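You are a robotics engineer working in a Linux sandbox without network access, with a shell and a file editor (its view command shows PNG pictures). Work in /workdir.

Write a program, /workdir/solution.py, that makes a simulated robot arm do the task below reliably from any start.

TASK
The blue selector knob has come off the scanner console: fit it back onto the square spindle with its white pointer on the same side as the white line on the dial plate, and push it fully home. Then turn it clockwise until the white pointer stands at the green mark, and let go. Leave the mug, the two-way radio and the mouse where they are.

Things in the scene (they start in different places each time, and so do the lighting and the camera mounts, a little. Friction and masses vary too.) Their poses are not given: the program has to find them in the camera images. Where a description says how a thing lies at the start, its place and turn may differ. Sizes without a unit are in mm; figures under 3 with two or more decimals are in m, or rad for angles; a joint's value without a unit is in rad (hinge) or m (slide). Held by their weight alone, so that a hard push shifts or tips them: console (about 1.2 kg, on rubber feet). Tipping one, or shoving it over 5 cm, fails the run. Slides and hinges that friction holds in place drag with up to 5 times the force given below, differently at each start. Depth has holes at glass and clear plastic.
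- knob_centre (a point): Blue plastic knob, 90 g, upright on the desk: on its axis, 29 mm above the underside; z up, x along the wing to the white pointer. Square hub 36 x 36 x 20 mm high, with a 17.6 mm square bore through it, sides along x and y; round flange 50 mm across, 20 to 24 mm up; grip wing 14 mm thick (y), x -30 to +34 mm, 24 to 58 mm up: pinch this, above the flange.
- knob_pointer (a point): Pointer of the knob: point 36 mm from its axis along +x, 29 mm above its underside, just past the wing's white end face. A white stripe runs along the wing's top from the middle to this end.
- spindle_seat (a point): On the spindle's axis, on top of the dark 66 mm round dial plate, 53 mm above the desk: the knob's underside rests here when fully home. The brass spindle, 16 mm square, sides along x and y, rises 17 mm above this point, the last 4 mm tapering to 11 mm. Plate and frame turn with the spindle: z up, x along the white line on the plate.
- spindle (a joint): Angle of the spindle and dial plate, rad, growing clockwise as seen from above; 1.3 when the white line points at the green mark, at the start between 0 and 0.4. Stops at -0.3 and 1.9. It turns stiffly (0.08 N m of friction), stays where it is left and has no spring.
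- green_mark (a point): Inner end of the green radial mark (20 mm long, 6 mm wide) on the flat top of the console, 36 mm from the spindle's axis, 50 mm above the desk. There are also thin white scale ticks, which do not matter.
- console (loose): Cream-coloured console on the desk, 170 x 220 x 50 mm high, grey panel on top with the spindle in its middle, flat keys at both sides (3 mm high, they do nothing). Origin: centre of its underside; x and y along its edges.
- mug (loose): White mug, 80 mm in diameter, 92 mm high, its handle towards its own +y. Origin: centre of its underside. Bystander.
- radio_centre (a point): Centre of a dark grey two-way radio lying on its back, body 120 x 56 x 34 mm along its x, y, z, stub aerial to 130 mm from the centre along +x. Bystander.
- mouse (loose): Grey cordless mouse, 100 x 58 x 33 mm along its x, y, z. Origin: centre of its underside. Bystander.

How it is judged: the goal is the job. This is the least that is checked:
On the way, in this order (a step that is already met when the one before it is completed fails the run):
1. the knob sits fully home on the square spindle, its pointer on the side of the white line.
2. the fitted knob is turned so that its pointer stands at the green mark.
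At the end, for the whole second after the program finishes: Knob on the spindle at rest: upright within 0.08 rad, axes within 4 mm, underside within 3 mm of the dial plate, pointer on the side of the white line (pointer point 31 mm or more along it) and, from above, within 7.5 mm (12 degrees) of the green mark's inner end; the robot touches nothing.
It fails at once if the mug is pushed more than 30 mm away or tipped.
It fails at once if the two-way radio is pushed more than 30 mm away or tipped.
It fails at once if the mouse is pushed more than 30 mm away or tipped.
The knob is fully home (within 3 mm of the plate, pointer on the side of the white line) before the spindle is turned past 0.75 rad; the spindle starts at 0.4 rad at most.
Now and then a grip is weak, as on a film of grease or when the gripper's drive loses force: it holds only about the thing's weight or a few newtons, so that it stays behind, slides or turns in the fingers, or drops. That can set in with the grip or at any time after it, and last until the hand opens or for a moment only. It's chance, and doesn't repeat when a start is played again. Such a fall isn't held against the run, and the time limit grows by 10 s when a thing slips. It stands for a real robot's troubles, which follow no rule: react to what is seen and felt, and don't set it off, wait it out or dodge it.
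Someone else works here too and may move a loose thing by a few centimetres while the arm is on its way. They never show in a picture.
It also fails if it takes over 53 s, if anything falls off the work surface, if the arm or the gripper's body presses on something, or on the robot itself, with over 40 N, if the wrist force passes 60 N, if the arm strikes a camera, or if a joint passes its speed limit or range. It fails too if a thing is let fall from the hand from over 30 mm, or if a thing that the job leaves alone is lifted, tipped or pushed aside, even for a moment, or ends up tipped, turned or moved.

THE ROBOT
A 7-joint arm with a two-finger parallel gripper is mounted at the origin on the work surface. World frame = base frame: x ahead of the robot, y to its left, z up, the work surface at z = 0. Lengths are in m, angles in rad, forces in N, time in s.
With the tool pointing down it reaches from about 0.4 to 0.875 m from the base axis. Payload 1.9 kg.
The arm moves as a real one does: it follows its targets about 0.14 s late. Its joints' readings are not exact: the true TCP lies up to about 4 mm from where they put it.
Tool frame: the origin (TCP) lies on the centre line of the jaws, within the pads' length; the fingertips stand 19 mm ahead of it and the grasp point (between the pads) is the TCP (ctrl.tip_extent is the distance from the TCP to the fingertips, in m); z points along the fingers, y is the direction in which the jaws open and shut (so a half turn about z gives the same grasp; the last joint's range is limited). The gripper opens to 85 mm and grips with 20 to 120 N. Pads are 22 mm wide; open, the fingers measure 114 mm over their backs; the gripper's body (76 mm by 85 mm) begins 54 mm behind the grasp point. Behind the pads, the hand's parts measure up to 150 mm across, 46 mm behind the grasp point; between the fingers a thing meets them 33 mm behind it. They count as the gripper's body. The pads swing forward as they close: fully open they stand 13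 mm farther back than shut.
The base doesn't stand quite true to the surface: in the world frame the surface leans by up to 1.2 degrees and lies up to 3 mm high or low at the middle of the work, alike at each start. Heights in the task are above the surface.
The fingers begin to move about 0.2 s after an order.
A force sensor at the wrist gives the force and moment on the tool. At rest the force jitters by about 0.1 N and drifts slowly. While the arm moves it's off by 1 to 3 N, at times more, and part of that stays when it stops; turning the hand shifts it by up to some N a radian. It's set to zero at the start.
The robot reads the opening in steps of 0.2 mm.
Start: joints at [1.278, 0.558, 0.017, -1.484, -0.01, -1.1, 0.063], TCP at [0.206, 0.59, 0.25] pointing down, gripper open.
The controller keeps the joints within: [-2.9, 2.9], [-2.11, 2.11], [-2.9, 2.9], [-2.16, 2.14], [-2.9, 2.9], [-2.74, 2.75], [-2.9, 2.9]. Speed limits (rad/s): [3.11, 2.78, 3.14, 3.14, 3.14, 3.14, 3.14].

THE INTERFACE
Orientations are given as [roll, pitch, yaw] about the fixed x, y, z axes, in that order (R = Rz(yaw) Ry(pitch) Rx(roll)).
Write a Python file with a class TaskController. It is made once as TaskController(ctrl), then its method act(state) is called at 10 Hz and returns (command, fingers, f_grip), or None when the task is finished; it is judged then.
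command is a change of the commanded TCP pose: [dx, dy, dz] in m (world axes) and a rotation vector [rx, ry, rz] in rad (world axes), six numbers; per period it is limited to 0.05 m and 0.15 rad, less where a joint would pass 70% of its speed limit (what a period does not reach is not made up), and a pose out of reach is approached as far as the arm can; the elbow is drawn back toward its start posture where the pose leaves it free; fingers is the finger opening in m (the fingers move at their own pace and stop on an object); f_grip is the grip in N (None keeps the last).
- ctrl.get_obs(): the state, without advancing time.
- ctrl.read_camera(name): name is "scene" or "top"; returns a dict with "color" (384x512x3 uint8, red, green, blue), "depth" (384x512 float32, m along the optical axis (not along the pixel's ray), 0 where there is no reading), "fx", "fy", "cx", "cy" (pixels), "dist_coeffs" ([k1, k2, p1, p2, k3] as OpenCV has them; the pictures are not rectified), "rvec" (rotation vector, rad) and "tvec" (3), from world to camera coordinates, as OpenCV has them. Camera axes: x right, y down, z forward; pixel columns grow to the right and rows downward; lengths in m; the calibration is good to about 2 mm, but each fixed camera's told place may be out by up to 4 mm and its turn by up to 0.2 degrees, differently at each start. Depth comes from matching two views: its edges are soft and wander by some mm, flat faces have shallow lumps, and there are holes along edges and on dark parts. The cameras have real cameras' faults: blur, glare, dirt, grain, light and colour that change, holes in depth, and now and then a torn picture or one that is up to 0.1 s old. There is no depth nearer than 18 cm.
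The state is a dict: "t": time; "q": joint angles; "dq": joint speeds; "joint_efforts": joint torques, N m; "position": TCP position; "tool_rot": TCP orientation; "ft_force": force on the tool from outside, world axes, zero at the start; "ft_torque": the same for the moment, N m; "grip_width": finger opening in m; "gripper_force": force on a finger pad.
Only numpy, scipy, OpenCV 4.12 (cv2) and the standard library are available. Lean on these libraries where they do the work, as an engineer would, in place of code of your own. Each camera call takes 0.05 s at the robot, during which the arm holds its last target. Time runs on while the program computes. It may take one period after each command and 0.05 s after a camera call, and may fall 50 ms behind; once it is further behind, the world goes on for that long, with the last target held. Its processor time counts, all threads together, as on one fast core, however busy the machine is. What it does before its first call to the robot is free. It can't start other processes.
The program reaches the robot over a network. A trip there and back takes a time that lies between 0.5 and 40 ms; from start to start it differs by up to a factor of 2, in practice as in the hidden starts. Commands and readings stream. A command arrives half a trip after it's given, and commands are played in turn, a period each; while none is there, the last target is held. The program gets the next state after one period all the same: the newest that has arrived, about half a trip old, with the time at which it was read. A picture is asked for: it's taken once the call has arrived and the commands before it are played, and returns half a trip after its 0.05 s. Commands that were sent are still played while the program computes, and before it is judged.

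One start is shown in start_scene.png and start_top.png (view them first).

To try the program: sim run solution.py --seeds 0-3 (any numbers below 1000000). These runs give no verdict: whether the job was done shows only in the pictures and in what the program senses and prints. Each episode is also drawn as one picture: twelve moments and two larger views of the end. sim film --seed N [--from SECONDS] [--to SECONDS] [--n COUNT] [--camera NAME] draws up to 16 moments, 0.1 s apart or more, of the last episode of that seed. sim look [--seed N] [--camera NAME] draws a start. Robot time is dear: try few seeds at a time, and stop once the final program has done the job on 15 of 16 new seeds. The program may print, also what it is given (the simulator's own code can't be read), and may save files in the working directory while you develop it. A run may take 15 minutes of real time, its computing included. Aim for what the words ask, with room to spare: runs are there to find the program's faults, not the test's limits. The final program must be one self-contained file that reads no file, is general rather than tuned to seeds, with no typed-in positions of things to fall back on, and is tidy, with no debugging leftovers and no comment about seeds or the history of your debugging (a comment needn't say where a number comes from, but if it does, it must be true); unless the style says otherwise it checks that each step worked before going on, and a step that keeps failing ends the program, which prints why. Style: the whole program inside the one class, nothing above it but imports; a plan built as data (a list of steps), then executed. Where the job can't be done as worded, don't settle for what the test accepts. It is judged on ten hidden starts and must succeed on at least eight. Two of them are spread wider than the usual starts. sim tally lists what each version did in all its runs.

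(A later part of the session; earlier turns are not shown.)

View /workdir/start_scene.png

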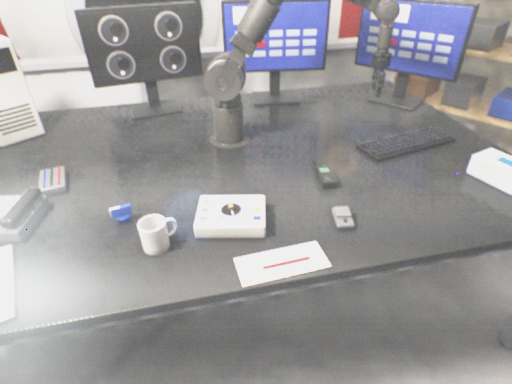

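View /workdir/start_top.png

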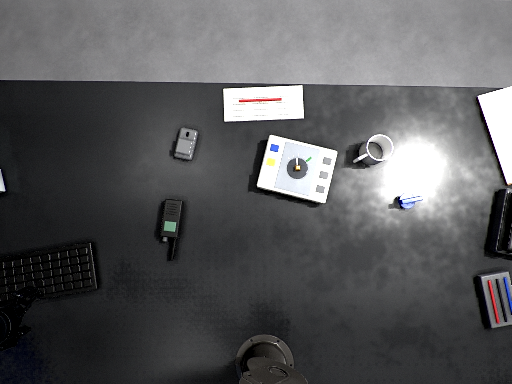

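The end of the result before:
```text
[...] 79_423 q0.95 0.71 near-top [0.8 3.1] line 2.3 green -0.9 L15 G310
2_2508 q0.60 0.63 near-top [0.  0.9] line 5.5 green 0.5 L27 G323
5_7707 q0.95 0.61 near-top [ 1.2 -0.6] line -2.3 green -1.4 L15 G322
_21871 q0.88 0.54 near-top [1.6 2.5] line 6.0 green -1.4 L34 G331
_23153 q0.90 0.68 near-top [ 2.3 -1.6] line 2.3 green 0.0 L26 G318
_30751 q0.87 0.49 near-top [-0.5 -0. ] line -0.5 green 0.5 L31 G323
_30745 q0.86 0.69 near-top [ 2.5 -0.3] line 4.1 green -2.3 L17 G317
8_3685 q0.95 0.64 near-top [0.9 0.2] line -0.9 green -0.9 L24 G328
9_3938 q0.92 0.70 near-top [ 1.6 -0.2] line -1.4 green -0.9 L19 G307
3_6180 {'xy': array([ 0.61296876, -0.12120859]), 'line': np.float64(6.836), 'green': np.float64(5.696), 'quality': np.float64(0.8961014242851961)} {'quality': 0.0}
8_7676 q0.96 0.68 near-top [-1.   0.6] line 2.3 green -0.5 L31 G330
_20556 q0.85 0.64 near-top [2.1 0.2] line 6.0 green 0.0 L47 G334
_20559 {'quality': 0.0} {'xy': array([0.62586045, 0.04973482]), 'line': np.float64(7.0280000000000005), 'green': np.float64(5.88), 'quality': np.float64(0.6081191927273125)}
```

```bash
cd /workdir; for p in 16475 16474 20556; do echo $p; grep -E ' (regrip|turn) ' old/run_17992230*_$p.log | cut -c1-150 | tail -48; done
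```

```text
16475
24.87 regrip e[ 0.   0.  -1.3] p[601.5  59.3  96.9] y0.323/0.323 F[-4.4  0.5 12.4] M[ 0.132  0.906 -0.013] w17.0 g6
24.97 regrip e[ 0.   0.  -1.3] p[601.5  59.3  96.9] y0.323/0.323 F[-4.6  0.3 12.6] M[ 0.076  0.96  -0.009] w17.0 g6
25.07 regrip e[ 0.1 -0.1 -1.4] p[601.6  59.2  96.8] y0.323/0.324 F[ 0.3 -1.   2.4] M[-0.138 -0.017  0.004] w22.8 g1
25.17 regrip e[ 0.1 -0.1 -9.1] p[601.6  59.2  96.8] y0.323/0.324 F[ 0.4 -0.8  2. ] M[-0.109 -0.022  0.009] w23.0 g1
25.27 regrip e[-2.2 -0.3 -8.1] p[599.3  59.   97.8] y0.323/0.323 F[-0.2 -0.1 -1.1] M[-0.004  0.019 -0.002] w23.0 g0
25.37 regrip e[-2.7 -0.1 -4.8] p[598.8  59.2 101.1] y0.323/0.324 F[-0.5 -0.2  0.2] M[ 0.01  -0.001  0.002] w23.0 g0
25.47 regrip e[-2.6 -0.3 -1.4] p[598.9  59.  103.3] y0.323/0.323 F[-0.2 -0.   0.4] M[-0.002  0.009  0.008] w23.0 g0
25.57 regrip e[-2.5 -0.3  0.6] p[599.   59.  103.6] y0.323/0.323 F[ 0.2 -0.2 -0. ] M[ 0.008 -0.007  0.01 ] w23.0 g0
25.67 regrip e[-2.5 -0.3  1.9] p[599.   59.  103.6] y0.323/0.323 F[ 0.1 -0.1 -0. ] M[0.011 0.005 0.007] w23.0 g0
25.77 regrip e[-2.4 -0.3  2.9] p[599.1  59.  103.6] y0.323/0.322 F[-0.1 -0.3 -0.6] M[0.005 0.024 0.006] w23.0 g0
25.87 regrip e[-1.  -0.1  3.6] p[600.5  59.2 103.6] y0.323/0.323 F[0.1 0.4 0.6] M[0.004 0.016 0.012] w23.0 g0
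25.97 regrip e[0.2 0.  3.2] p[601.7  59.3 102.7] y0.323/0.323 F[ 0.  -0.2  0.2] M[-0.    -0.007  0.008] w23.0 g0
26.07 regrip e[ 0.2 -0.1  1.6] p[601.7  59.3 101.1] y0.323/0.322 F[-0.  -0.1 -0.3] M[-0.     0.006  0.012] w23.0 g0
26.17 regrip e[0.2 0.5 0.5] p[601.7  59.8 100. ] y0.323/0.323 F[ 0.1 -0.1 -0.5] M[0.012 0.005 0.021] w23.0 g0
26.27 regrip e[0.4 0.4 0.4] p[601.9  59.8  99.9] y0.323/0.323 F[ 2.3 -8.4  7.5] M[-1.753 -0.397  0.065] w13.6 g22
26.37 regrip e[0.5 0.2 0.4] p[602.   59.5  99.9] y0.323/0.324 F[-0.6 -0.9  9.2] M[-0.045  0.192  0.018] w12.8 g79
26.47 regrip e[0.5 0.2 0.4] p[602.   59.5  99.9] y0.323/0.324 F[-0.3 -1.2  9.4] M[-0.086  0.188  0.013] w12.8 g79
26.57 turn e[0.5 0.3 0.4] p[602.   59.6  99.9] y0.308/0.323 F[-0.3 -1.2  9.4] M[-0.137  0.152  0.061] w12.8 g79
26.67 turn e[0.5 0.3 0.4] p[602.   59.5  99.9] y0.278/0.315 F[ 0.8 -2.3  9. ] M[-0.308 -0.084  0.081] w12.8 g79
26.77 turn e[1.1 0.3 0.4] p[602.7  59.4  99.9] y0.233/0.297 F[-4.  -0.5 10. ] M[0.03  0.959 0.065] w12.8 g79
26.87 turn e[ 1.4 -0.5  0.4] p[603.   58.5  99.9] y0.173/0.261 F[-9.2  1.  16.7] M[0.411 2.06  0.075] w12.8 g80
26.97 turn e[ 1.2 -0.9  0.4] p[602.8  58.   99.9] y0.113/0.210 F[-9.5  3.3 16.3] M[0.718 2.088 0.15 ] w12.8 g80
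27.07 turn e[ 1.1 -0.8  0.4] p[602.7  57.8  99.9] y0.053/0.153 F[-10.2   2.4  18.1] M[0.569 2.139 0.19 ] w12.8 g80
27.17 turn e[ 1.1 -1.   0.4] p[602.8  57.6  99.9] y-0.007/0.094 F[-9.7  1.4 18.6] M[0.528 2.116 0.215] w12.8 g80
27.27 turn e[ 1.2 -1.1  0.4] p[602.8  57.3  99.9] y-0.067/0.034 F[-10.1   1.7  19.3] M[0.467 2.092 0.206] w12.8 g80
27.37 turn e[ 1.2 -1.2  0.4] p[602.8  57.1  99.9] y-0.127/-0.025 F[-9.5  2.7 18.8] M[0.447 2.08  0.212] w12.8 g80
27.47 turn e[ 1.2 -1.3  0.4] p[602.8  56.8  99.9] y-0.187/-0.085 F[-10.    1.4  18.4] M[0.384 2.05  0.208] w12.8 g80
27.57 turn e[ 1.2 -1.4  0.4] p[602.8  56.6  99.9] y-0.247/-0.146 F[-9.7  1.  19.8] M[0.332 2.062 0.206] w12.8 g80
27.67 turn e[ 1.2 -1.5  0.4] p[602.7  56.3  99.9] y-0.307/-0.206 F[-9.6  0.2 19. ] M[0.275 2.054 0.227] w12.8 g80
27.77 turn e[ 1.2 -1.6  0.4] p[602.7  56.   99.9] y-0.367/-0.266 F[-9.6  2.1 19.1] M[0.228 2.068 0.214] w12.8 g80
27.87 turn e[ 1.2 -1.7  0.4] p[602.6  55.8  99.9] y-0.427/-0.326 F[-9.8  1.4 19.6] M[0.185 2.081 0.214] w12.8 g80
27.97 turn e[ 1.2 -1.8  0.4] p[602.5  55.6  99.9] y-0.487/-0.386 F[-10.4   1.7  20.6] M[0.13  2.101 0.224] w12.8 g80
28.07 turn e[ 1.2 -2.   0.4] p[602.4  55.3  99.9] y-0.547/-0.446 F[-10.7  -0.3  20.3] M[0.087 2.126 0.235] w12.8 g80
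28.17 turn e[ 1.1 -2.1  0.4] p[602.3  55.1 100. ] y-0.607/-0.506 F[-10.    0.3  20.2] M[0.05  2.136 0.238] w12.8 g80
28.27 turn e[ 1.1 -2.2  0.4] p[602.2  54.9 100. ] y-0.667/-0.566 F[-10.4  -0.6  21.4] M[2.00e-03 2.17e+00 2.34e-01] w12.8 g80
28.37 turn e[ 1.  -2.3  0.4] p[602.   54.6 100. ] y-0.727/-0.626 F[-10.7   0.6  21.4] M[-0.028  2.194  0.234] w12.8 g80
28.47 turn e[ 1.  -2.4  0.4] p[601.9  54.4 100. ] y-0.787/-0.686 F[-10.7  -0.1  22. ] M[-0.072  2.223  0.239] w12.8 g80
28.57 turn e[ 0.9 -2.5  0.3] p[601.7  54.2 100. ] y-0.847/-0.746 F[-10.8  -0.4  21.1] M[-0.106  2.245  0.235] w12.8 g80
28.67 turn e[ 0.9 -2.6  0.3] p[601.5  54.  100. ] y-0.907/-0.806 F[-11.3  -0.2  20.8] M[-0.152  2.28   0.244] w12.8 g80
28.77 turn e[ 0.8 -2.7  0.3] p[601.4  53.9 100. ] y-0.967/-0.866 F[-11.3  -0.5  21.5] M[-0.181  2.3    0.248] w12.8 g80
28.87 turn e[ 0.7 -2.8  0.2] p[601.2  53.7 100. ] y-1.026/-0.926 F[-11.1  -1.   20.6] M[-0.201  2.34   0.248] w12.8 g80
28.97 turn e[ 0.6 -2.9  0.2] p[601.   53.5 100. ] y-1.056/-0.984 F[-11.7  -0.5  22. ] M[-0.148  2.399  0.247] w12.8 g80
29.07 turn e[ 0.5 -3.   0.1] p[600.8  53.4 100. ] y-1.071/-1.025 F[-12.    0.   22.8] M[-0.135  2.483  0.227] w12.8 g81
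29.17 turn e[ 0.4 -3.   0.1] p[600.8  53.4 100. ] y-1.071/-1.052 F[-12.6  -1.1  22.2] M[-0.303  2.737  0.236] w12.8 g81
29.27 turn e[ 0.4 -3.  -0. ] p[600.7  53.4 100. ] y-1.071/-1.066 F[-14.   -2.5  23.7] M[-0.589  2.975  0.235] w12.8 g81
29.37 turn e[ 0.6 -2.9 -0.3] p[601.   53.5  99.8] y-1.056/-1.069 F[-20.5  -4.5  43.2] M[-1.009  4.277  0.183] w12.8 g84
16474
21.02 regrip e[ 0.  -0.8 -1.5] p[658.4  -4.3  97.4] y0.288/0.289 F[ 0.5 -0.9  1.5] M[-0.208 -0.149  0.013] w22.4 g1
21.12 regrip e[-0.1 -1.3 -9.2] p[658.3  -4.7  97.5] y0.288/0.288 F[0.7 0.1 1. ] M[ 0.035 -0.102  0.014] w23.0 g0
21.22 regrip e[-2.8 -0.8 -8.6] p[655.6  -4.2  98. ] y0.288/0.288 F[-0.  -0.5  0.2] M[ 0.018  0.013 -0.001] w23.0 g0
21.32 regrip e[-3.5 -0.3 -5.7] p[654.9  -3.7 100.9] y0.288/0.289 F[ 0.1 -0.4 -0. ] M[ 0.007 -0.    -0.001] w23.0 g0
21.42 regrip e[-2.7 -0.1 -1.9] p[655.7  -3.6 103.5] y0.288/0.288 F[-0.3  0.2  0.4] M[0.001 0.    0.005] w23.0 g0
21.52 regrip e[-1.3  0.1  1. ] p[657.1  -3.3 104.7] y0.288/0.288 F[-0.1 -0.  -0.3] M[ 0.002 -0.001 -0.009] w23.0 g0
21.62 regrip e[-1.1  0.3  2.3] p[657.3  -3.1 104.7] y0.288/0.288 F[ 0.1  0.  -0.2] M[0.003 0.005 0.002] w23.0 g0
21.72 regrip e[-1.1  0.4  3.2] p[657.3  -3.  104.7] y0.288/0.288 F[-0.1 -0.  -0.1] M[ 0.004 -0.002 -0.003] w23.0 g0
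21.82 regrip e[-0.   0.7  3.9] p[658.3  -2.8 104.7] y0.288/0.288 F[-0.3  0.2 -0.2] M[-0.002 -0.003  0.008] w23.0 g0
21.92 regrip e[0.6 0.3 3.9] p[659.   -3.1 104.2] y0.288/0.287 F[ 0.4 -0.1  0.1] M[-0.005  0.004 -0.004] w23.0 g0
22.02 regrip e[0.7 0.1 2.3] p[659.   -3.3 102.6] y0.288/0.287 F[ 0.3 -0.  -0.2] M[ 0.     0.003 -0.003] w23.0 g0
22.12 regrip e[0.6 0.2 1.1] p[659.   -3.2 101.3] y0.288/0.287 F[-0.3 -0.3  0.1] M[0.009 0.007 0.004] w23.0 g0
22.22 regrip e[0.6 0.2 0.6] p[659.   -3.2 100.9] y0.288/0.288 F[-1.7  2.4  4.7] M[0.758 0.264 0.07 ] w13.6 g21
22.32 regrip e[0.7 0.3 0.7] p[659.1  -3.2 100.9] y0.288/0.288 F[-3.1  1.8  9.6] M[0.476 0.607 0.019] w12.8 g78
22.42 regrip e[0.7 0.3 0.7] p[659.1  -3.2 100.9] y0.288/0.288 F[-3.   1.   9.6] M[0.29  0.605 0.008] w12.8 g78
22.52 turn e[0.7 0.2 0.7] p[659.1  -3.1 100.9] y0.273/0.287 F[-2.7  0.7  9.6] M[0.272 0.552 0.06 ] w12.8 g79
22.62 turn e[0.8 0.2 0.7] p[659.1  -3.1 100.9] y0.243/0.279 F[-2.   2.   9.2] M[0.52  0.394 0.078] w12.8 g79
22.72 turn e[0.8 0.1 0.6] p[659.1  -3.  100.9] y0.198/0.261 F[-3.1  4.9 15.4] M[0.984 0.562 0.132] w12.8 g79
22.82 turn e[1.2 0.1 0.6] p[659.5  -2.9 100.9] y0.138/0.227 F[-6.4  7.5 17.1] M[1.629 1.35  0.202] w12.8 g80
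22.92 turn e[1.1 0.1 0.6] p[659.3  -2.7 100.8] y0.078/0.176 F[-10.6   9.8  22.7] M[2.128 2.145 0.302] w12.8 g80
23.02 turn e[1.  0.2 0.5] p[659.2  -2.4 100.8] y0.018/0.120 F[-11.2   9.7  21.4] M[2.02  2.143 0.403] w12.8 g80
23.12 turn e[0.9 0.1 0.5] p[659.2  -2.2 100.8] y-0.042/0.061 F[-10.4  10.1  21.5] M[2.018 2.114 0.401] w12.8 g80
23.22 turn e[0.9 0.1 0.4] p[659.2  -2.1 100.9] y-0.102/0.001 F[-10.8  10.5  20.8] M[1.989 2.073 0.394] w12.8 g80
23.32 turn e[0.9 0.1 0.4] p[659.2  -1.9 100.9] y-0.162/-0.059 F[-9.5  9.4 20.6] M[1.985 2.034 0.394] w12.8 g80
23.42 turn e[0.9 0.1 0.4] p[659.2  -1.7 100.9] y-0.222/-0.119 F[-10.5  10.   21.5] M[1.975 2.012 0.403] w12.8 g80
23.52 turn e[0.8 0.  0.4] p[659.2  -1.6 100.9] y-0.282/-0.179 F[-9.6 10.3 21.2] M[1.958 1.994 0.402] w12.8 g80
23.62 turn e[0.8 0.  0.3] p[659.2  -1.4 100.9] y-0.342/-0.239 F[-9.8  9.5 20.4] M[1.95  1.966 0.386] w12.8 g80
23.72 turn e[ 0.8 -0.   0.3] p[659.3  -1.2 100.9] y-0.402/-0.299 F[-9.2 10.2 20.4] M[1.932 1.942 0.378] w12.8 g80
23.82 turn e[ 0.8 -0.   0.3] p[659.3  -1.1 100.9] y-0.462/-0.359 F[-9.5 10.3 21.2] M[1.932 1.931 0.395] w12.8 g80
23.92 turn e[ 0.7 -0.1  0.3] p[659.4  -0.9 100.9] y-0.522/-0.419 F[-8.6 10.4 21.1] M[1.92  1.929 0.384] w12.8 g80
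24.02 turn e[ 0.7 -0.1  0.3] p[659.5  -0.8 100.9] y-0.582/-0.479 F[-9.2 10.5 20.6] M[1.911 1.928 0.386] w12.8 g80
24.12 turn e[ 0.7 -0.1  0.2] p[ 6.596e+02 -6.000e-01  1.009e+02] y-0.642/-0.540 F[-9.2 10.2 21.3] M[1.913 1.903 0.388] w12.8 g80
24.22 turn e[ 0.6 -0.1  0.2] p[ 6.596e+02 -5.000e-01  1.009e+02] y-0.702/-0.600 F[-9.   9.5 20.3] M[1.891 1.909 0.379] w12.8 g80
24.32 turn e[ 0.6 -0.1  0.2] p[ 6.597e+02 -3.000e-01  1.009e+02] y-0.762/-0.660 F[-9.5  9.9 20.6] M[1.897 1.893 0.377] w12.8 g80
24.42 turn e[ 0.5 -0.1  0.2] p[ 6.598e+02 -2.000e-01  1.010e+02] y-0.822/-0.720 F[-9.1 10.5 20.9] M[1.892 1.894 0.37 ] w12.8 g80
24.52 turn e[ 0.5 -0.1  0.2] p[ 6.599e+02 -1.000e-01  1.010e+02] y-0.882/-0.780 F[-8.2  9.8 21.4] M[1.885 1.902 0.357] w12.8 g80
24.62 turn e[ 0.5 -0.1  0.1] p[660.   0. 101.] y-0.921/-0.838 F[-9.  10.1 21. ] M[1.934 1.939 0.351] w12.8 g80
24.72 turn e[ 0.6 -0.   0.1] p[6.602e+02 1.000e-01 1.010e+02] y-0.940/-0.885 F[-8.7 10.3 21.7] M[1.967 1.964 0.362] w12.8 g80
24.82 turn e[0.6 0.  0. ] p[6.602e+02 1.000e-01 1.010e+02] y-0.940/-0.915 F[-8.9 10.5 21.3] M[2.012 1.878 0.353] w12.8 g80
24.92 turn e[ 0.6  0.  -0. ] p[6.602e+02 2.000e-01 1.010e+02] y-0.940/-0.931 F[-8.1 11.2 20.9] M[2.1   1.748 0.37 ] w12.8 g80
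25.02 turn e[ 0.8  0.3 -0.2] p[6.603e+02 4.000e-01 1.009e+02] y-0.925/-0.936 F[-11.5   6.   30.3] M[1.018 2.484 0.289] w12.8 g81
25.12 turn e[ 1.2  0.4 -0.6] p[6.606e+02 4.000e-01 1.008e+02] y-0.895/-0.929 F[-19.    5.2  38.9] M[0.86  3.987 0.033] w12.8 g83
25.22 turn e[ 2.2  0.5 -0.8] p[6.616e+02 5.000e-01 1.010e+02] y-0.850/-0.909 F[-14.9   2.1  17.7] M[ 0.203  2.994 -0.033] w12.8 g80
25.32 turn e[ 2.6  0.5 -0.8] p[6.618e+02 4.000e-01 1.010e+02] y-0.794/-0.873 F[-10.6   1.9  17.8] M[ 0.289  2.218 -0.053] w12.8 g80
25.42 turn e[ 2.8  0.5 -0.8] p[6.62e+02 3.00e-01 1.01e+02] y-0.766/-0.827 F[-9.   1.3 14.1] M[ 0.155  1.814 -0.053] w12.8 g79
25.52 turn e[ 3.   0.4 -0.8] p[6.621e+02 2.000e-01 1.010e+02] y-0.752/-0.791 F[-7.5  1.5 12.3] M[ 0.136  1.58  -0.037] w12.8 g79
25.62 turn e[ 3.1  0.4 -0.8] p[6.622e+02 1.000e-01 1.010e+02] y-0.752/-0.768 F[-7.1  1.8 12.5] M[ 0.188  1.502 -0.053] w12.8 g79
25.72 turn e[ 3.1  0.4 -0.8] p[6.622e+02 1.000e-01 1.010e+02] y-0.752/-0.760 F[-7.2  1.7 12.9] M[ 0.22   1.526 -0.124] w12.8 g79
20556
33.27 regrip e[-2.8 -0.3 -1.2] p[542.1  13.6 103.8] y0.767/0.767 F[-0.1  0.5  0.6] M[ 0.003 -0.006 -0.002] w23.0 g0
33.37 regrip e[-2.8 -0.4  0.8] p[542.2  13.5 104.1] y0.767/0.767 F[-0.5  0.1 -0.3] M[ 0.009  0.053 -0.009] w23.0 g0
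33.47 regrip e[-1.4 -0.2  2.6] p[543.5  13.7 104.6] y0.767/0.767 F[0.6 0.3 0.1] M[-0.003 -0.015 -0.003] w23.0 g0
33.57 regrip e[-1.2  0.1  3.6] p[543.8  14.  104.7] y0.767/0.766 F[-0.3 -0.   0. ] M[0.011 0.034 0.001] w23.0 g0
33.67 regrip e[-0.2  0.2  3.7] p[544.8  14.1 104. ] y0.767/0.766 F[0.  0.3 0.7] M[ 0.021 -0.    -0.   ] w23.0 g0
33.77 regrip e[0.  0.1 2.6] p[545.   14.  102.3] y0.767/0.766 F[-0.1  0.4 -0. ] M[ 0.019  0.009 -0.002] w23.0 g0
33.87 regrip e[0.1 0.1 1.1] p[545.   14.  100.9] y0.767/0.767 F[ 0.2  0.6 -0.1] M[0.02  0.005 0.004] w23.0 g0
33.97 regrip e[0.1 0.1 0.4] p[545.   14.  100.2] y0.767/0.767 F[0.  0.3 0.2] M[0.018 0.006 0.002] w23.0 g0
34.07 regrip e[-0.2  0.7  0.2] p[544.7  14.6 100. ] y0.767/0.766 F[-11.7   9.   10.9] M[1.827 2.316 0.119] w13.6 g23
34.17 regrip e[-0.   0.8  0.2] p[544.9  14.7 100. ] y0.767/0.766 F[-4.3  0.3 15. ] M[-0.043  0.884  0.038] w13.0 g78
34.27 regrip e[-0.   0.8  0.2] p[544.9  14.7 100. ] y0.767/0.766 F[-4.3  0.2 15. ] M[-0.018  0.887  0.035] w13.0 g78
34.37 turn e[-0.1  0.7  0.2] p[544.9  14.6 100. ] y0.752/0.766 F[-4.2  3.5 14.1] M[0.686 0.904 0.04 ] w13.0 g78
34.47 turn e[-0.3  0.9  0.3] p[544.7  14.8 100.1] y0.722/0.760 F[-0.5  1.6  6.2] M[0.219 0.15  0.041] w12.8 g78
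34.57 turn e[-0.2  0.9  0.3] p[544.8  14.8 100.1] y0.677/0.737 F[-5.7  2.   9.1] M[0.428 1.213 0.106] w12.8 g79
34.67 turn e[-0.1  0.9  0.3] p[544.7  14.8 100. ] y0.617/0.701 F[-9.9  2.9 15.9] M[0.613 2.009 0.178] w12.8 g79
34.77 turn e[-0.2  0.9  0.3] p[544.5  14.8 100.1] y0.557/0.651 F[-8.9  2.8 14.4] M[0.585 1.932 0.384] w12.8 g79
34.87 turn e[-0.3  1.   0.3] p[544.5  14.9 100.1] y0.497/0.594 F[-9.6  4.1 14.1] M[0.617 1.959 0.393] w12.8 g79
34.97 turn e[-0.3  1.   0.3] p[544.5  14.9 100.1] y0.437/0.535 F[-9.3  4.1 15.5] M[0.634 1.977 0.388] w12.8 g80
35.07 turn e[-0.3  1.   0.3] p[544.5  14.9 100.1] y0.377/0.476 F[-9.8  3.5 15.7] M[0.654 2.001 0.39 ] w12.8 g80
35.17 turn e[-0.3  1.1  0.3] p[544.4  15.  100.1] y0.317/0.416 F[-9.8  2.9 15.9] M[0.678 2.019 0.386] w12.8 g80
35.27 turn e[-0.3  1.1  0.3] p[544.4  15.  100.1] y0.257/0.356 F[-10.2   4.5  16.3] M[0.712 2.048 0.397] w12.8 g80
35.37 turn e[-0.4  1.2  0.3] p[544.4  15.1 100.1] y0.197/0.296 F[-9.6  4.2 16.3] M[0.739 2.072 0.394] w12.8 g80
35.47 turn e[-0.4  1.2  0.3] p[544.4  15.1 100.1] y0.137/0.236 F[-10.    5.3  16.4] M[0.773 2.097 0.393] w12.8 g80
35.57 turn e[-0.4  1.3  0.3] p[544.4  15.2 100.1] y0.077/0.176 F[-9.5  5.1 16.9] M[0.8   2.114 0.391] w12.8 g80
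35.67 turn e[-0.4  1.3  0.3] p[544.4  15.2 100.1] y0.017/0.116 F[-10.7   5.6  17.2] M[0.84  2.123 0.395] w12.8 g80
35.77 turn e[-0.4  1.3  0.3] p[544.4  15.2 100.1] y-0.043/0.056 F[-10.7   5.7  17.2] M[0.851 2.138 0.388] w12.8 g80
35.87 turn e[-0.4  1.4  0.3] p[544.4  15.3 100.1] y-0.103/-0.004 F[-9.1  5.6 17.5] M[0.898 2.159 0.392] w12.8 g80
35.97 turn e[-0.4  1.4  0.3] p[544.4  15.3 100.1] y-0.163/-0.064 F[-9.9  6.2 17.6] M[0.92  2.185 0.394] w12.8 g80
36.07 turn e[-0.4  1.5  0.3] p[544.4  15.4 100.1] y-0.223/-0.124 F[-10.1   5.2  18.4] M[0.946 2.2   0.392] w12.8 g80
36.17 turn e[-0.4  1.5  0.3] p[544.3  15.4 100.1] y-0.283/-0.184 F[-9.8  5.7 18. ] M[0.985 2.22  0.401] w12.8 g80
36.27 turn e[-0.4  1.6  0.3] p[544.3  15.5 100.1] y-0.343/-0.244 F[-9.7  6.6 18.4] M[1.01  2.222 0.393] w12.8 g80
36.37 turn e[-0.4  1.6  0.4] p[544.4  15.5 100.1] y-0.403/-0.304 F[-10.6   6.7  18.6] M[1.051 2.246 0.39 ] w12.8 g80
36.47 turn e[-0.4  1.7  0.4] p[544.4  15.6 100.1] y-0.463/-0.364 F[-10.6   6.3  19.4] M[1.082 2.258 0.399] w12.8 g80
36.57 turn e[-0.4  1.7  0.4] p[544.4  15.6 100.2] y-0.523/-0.424 F[-10.3   7.2  18.1] M[1.121 2.267 0.398] w12.8 g80
36.67 turn e[-0.4  1.8  0.4] p[544.4  15.7 100.2] y-0.583/-0.484 F[-10.1   7.1  18.7] M[1.148 2.278 0.393] w12.8 g80
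36.77 turn e[-0.4  1.8  0.4] p[544.4  15.7 100.2] y-0.622/-0.542 F[-9.8  6.9 19.8] M[1.254 2.295 0.387] w12.8 g80
36.87 turn e[-0.4  1.8  0.4] p[544.4  15.7 100.1] y-0.641/-0.589 F[-10.2   8.1  20.2] M[1.325 2.355 0.39 ] w12.8 g81
36.97 turn e[-0.4  1.8  0.4] p[544.4  15.7 100.1] y-0.649/-0.619 F[-10.4   7.9  21.1] M[1.345 2.36  0.378] w12.8 g81
37.07 turn e[-0.4  1.8  0.3] p[544.4  15.7 100.2] y-0.649/-0.639 F[-10.2   8.6  21.2] M[1.399 2.364 0.388] w12.8 g81
37.17 turn e[-0.3  2.   0.2] p[544.5  15.9 100. ] y-0.649/-0.648 F[-12.4   4.8  30.9] M[0.599 2.758 0.369] w12.8 g82
37.27 turn e[-0.   2.1 -0.2] p[544.8  16.  100. ] y-0.634/-0.648 F[-20.3   4.   39. ] M[0.408 4.366 0.286] w13.0 g83
37.37 turn e[ 1.   2.1 -0.5] p[545.7  16.  100.2] y-0.604/-0.641 F[-10.    0.3  17. ] M[-0.289  2.217  0.154] w12.8 g80
37.47 turn e[ 3.3  2.4 -0.3] p[548.   16.3 100.3] y-0.559/-0.621 F[-4.9 -0.4  5.6] M[-0.232  1.213  0.047] w12.8 g78
37.57 turn e[ 3.7  2.4 -0.3] p[548.5  16.3 100.3] y-0.499/-0.585 F[-5.1 -0.1  7.8] M[-0.179  1.193 -0.004] w12.8 g79
37.67 turn e[ 4.   2.5 -0.3] p[548.7  16.4 100.3] y-0.466/-0.537 F[-3.1 -0.9  5.1] M[-0.262  0.881 -0.006] w12.8 g78
37.77 turn e[ 4.1  2.4 -0.3] p[548.9  16.3 100.3] y-0.449/-0.495 F[-0.7  1.2  5.4] M[ 0.119  0.342 -0.005] w12.8 g78
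37.87 turn e[ 3.5  2.3 -0.2] p[548.3  16.2 100.4] y-0.449/-0.466 F[0.8 0.9 1.4] M[ 0.055 -0.083  0.015] w12.8 g78
37.97 turn e[ 2.2  1.7 -0.2] p[547.   15.6 100.5] y-0.449/-0.455 F[ 3.3  2.5 -1.7] M[ 0.512 -0.545 -0.013] w12.8 g78
```

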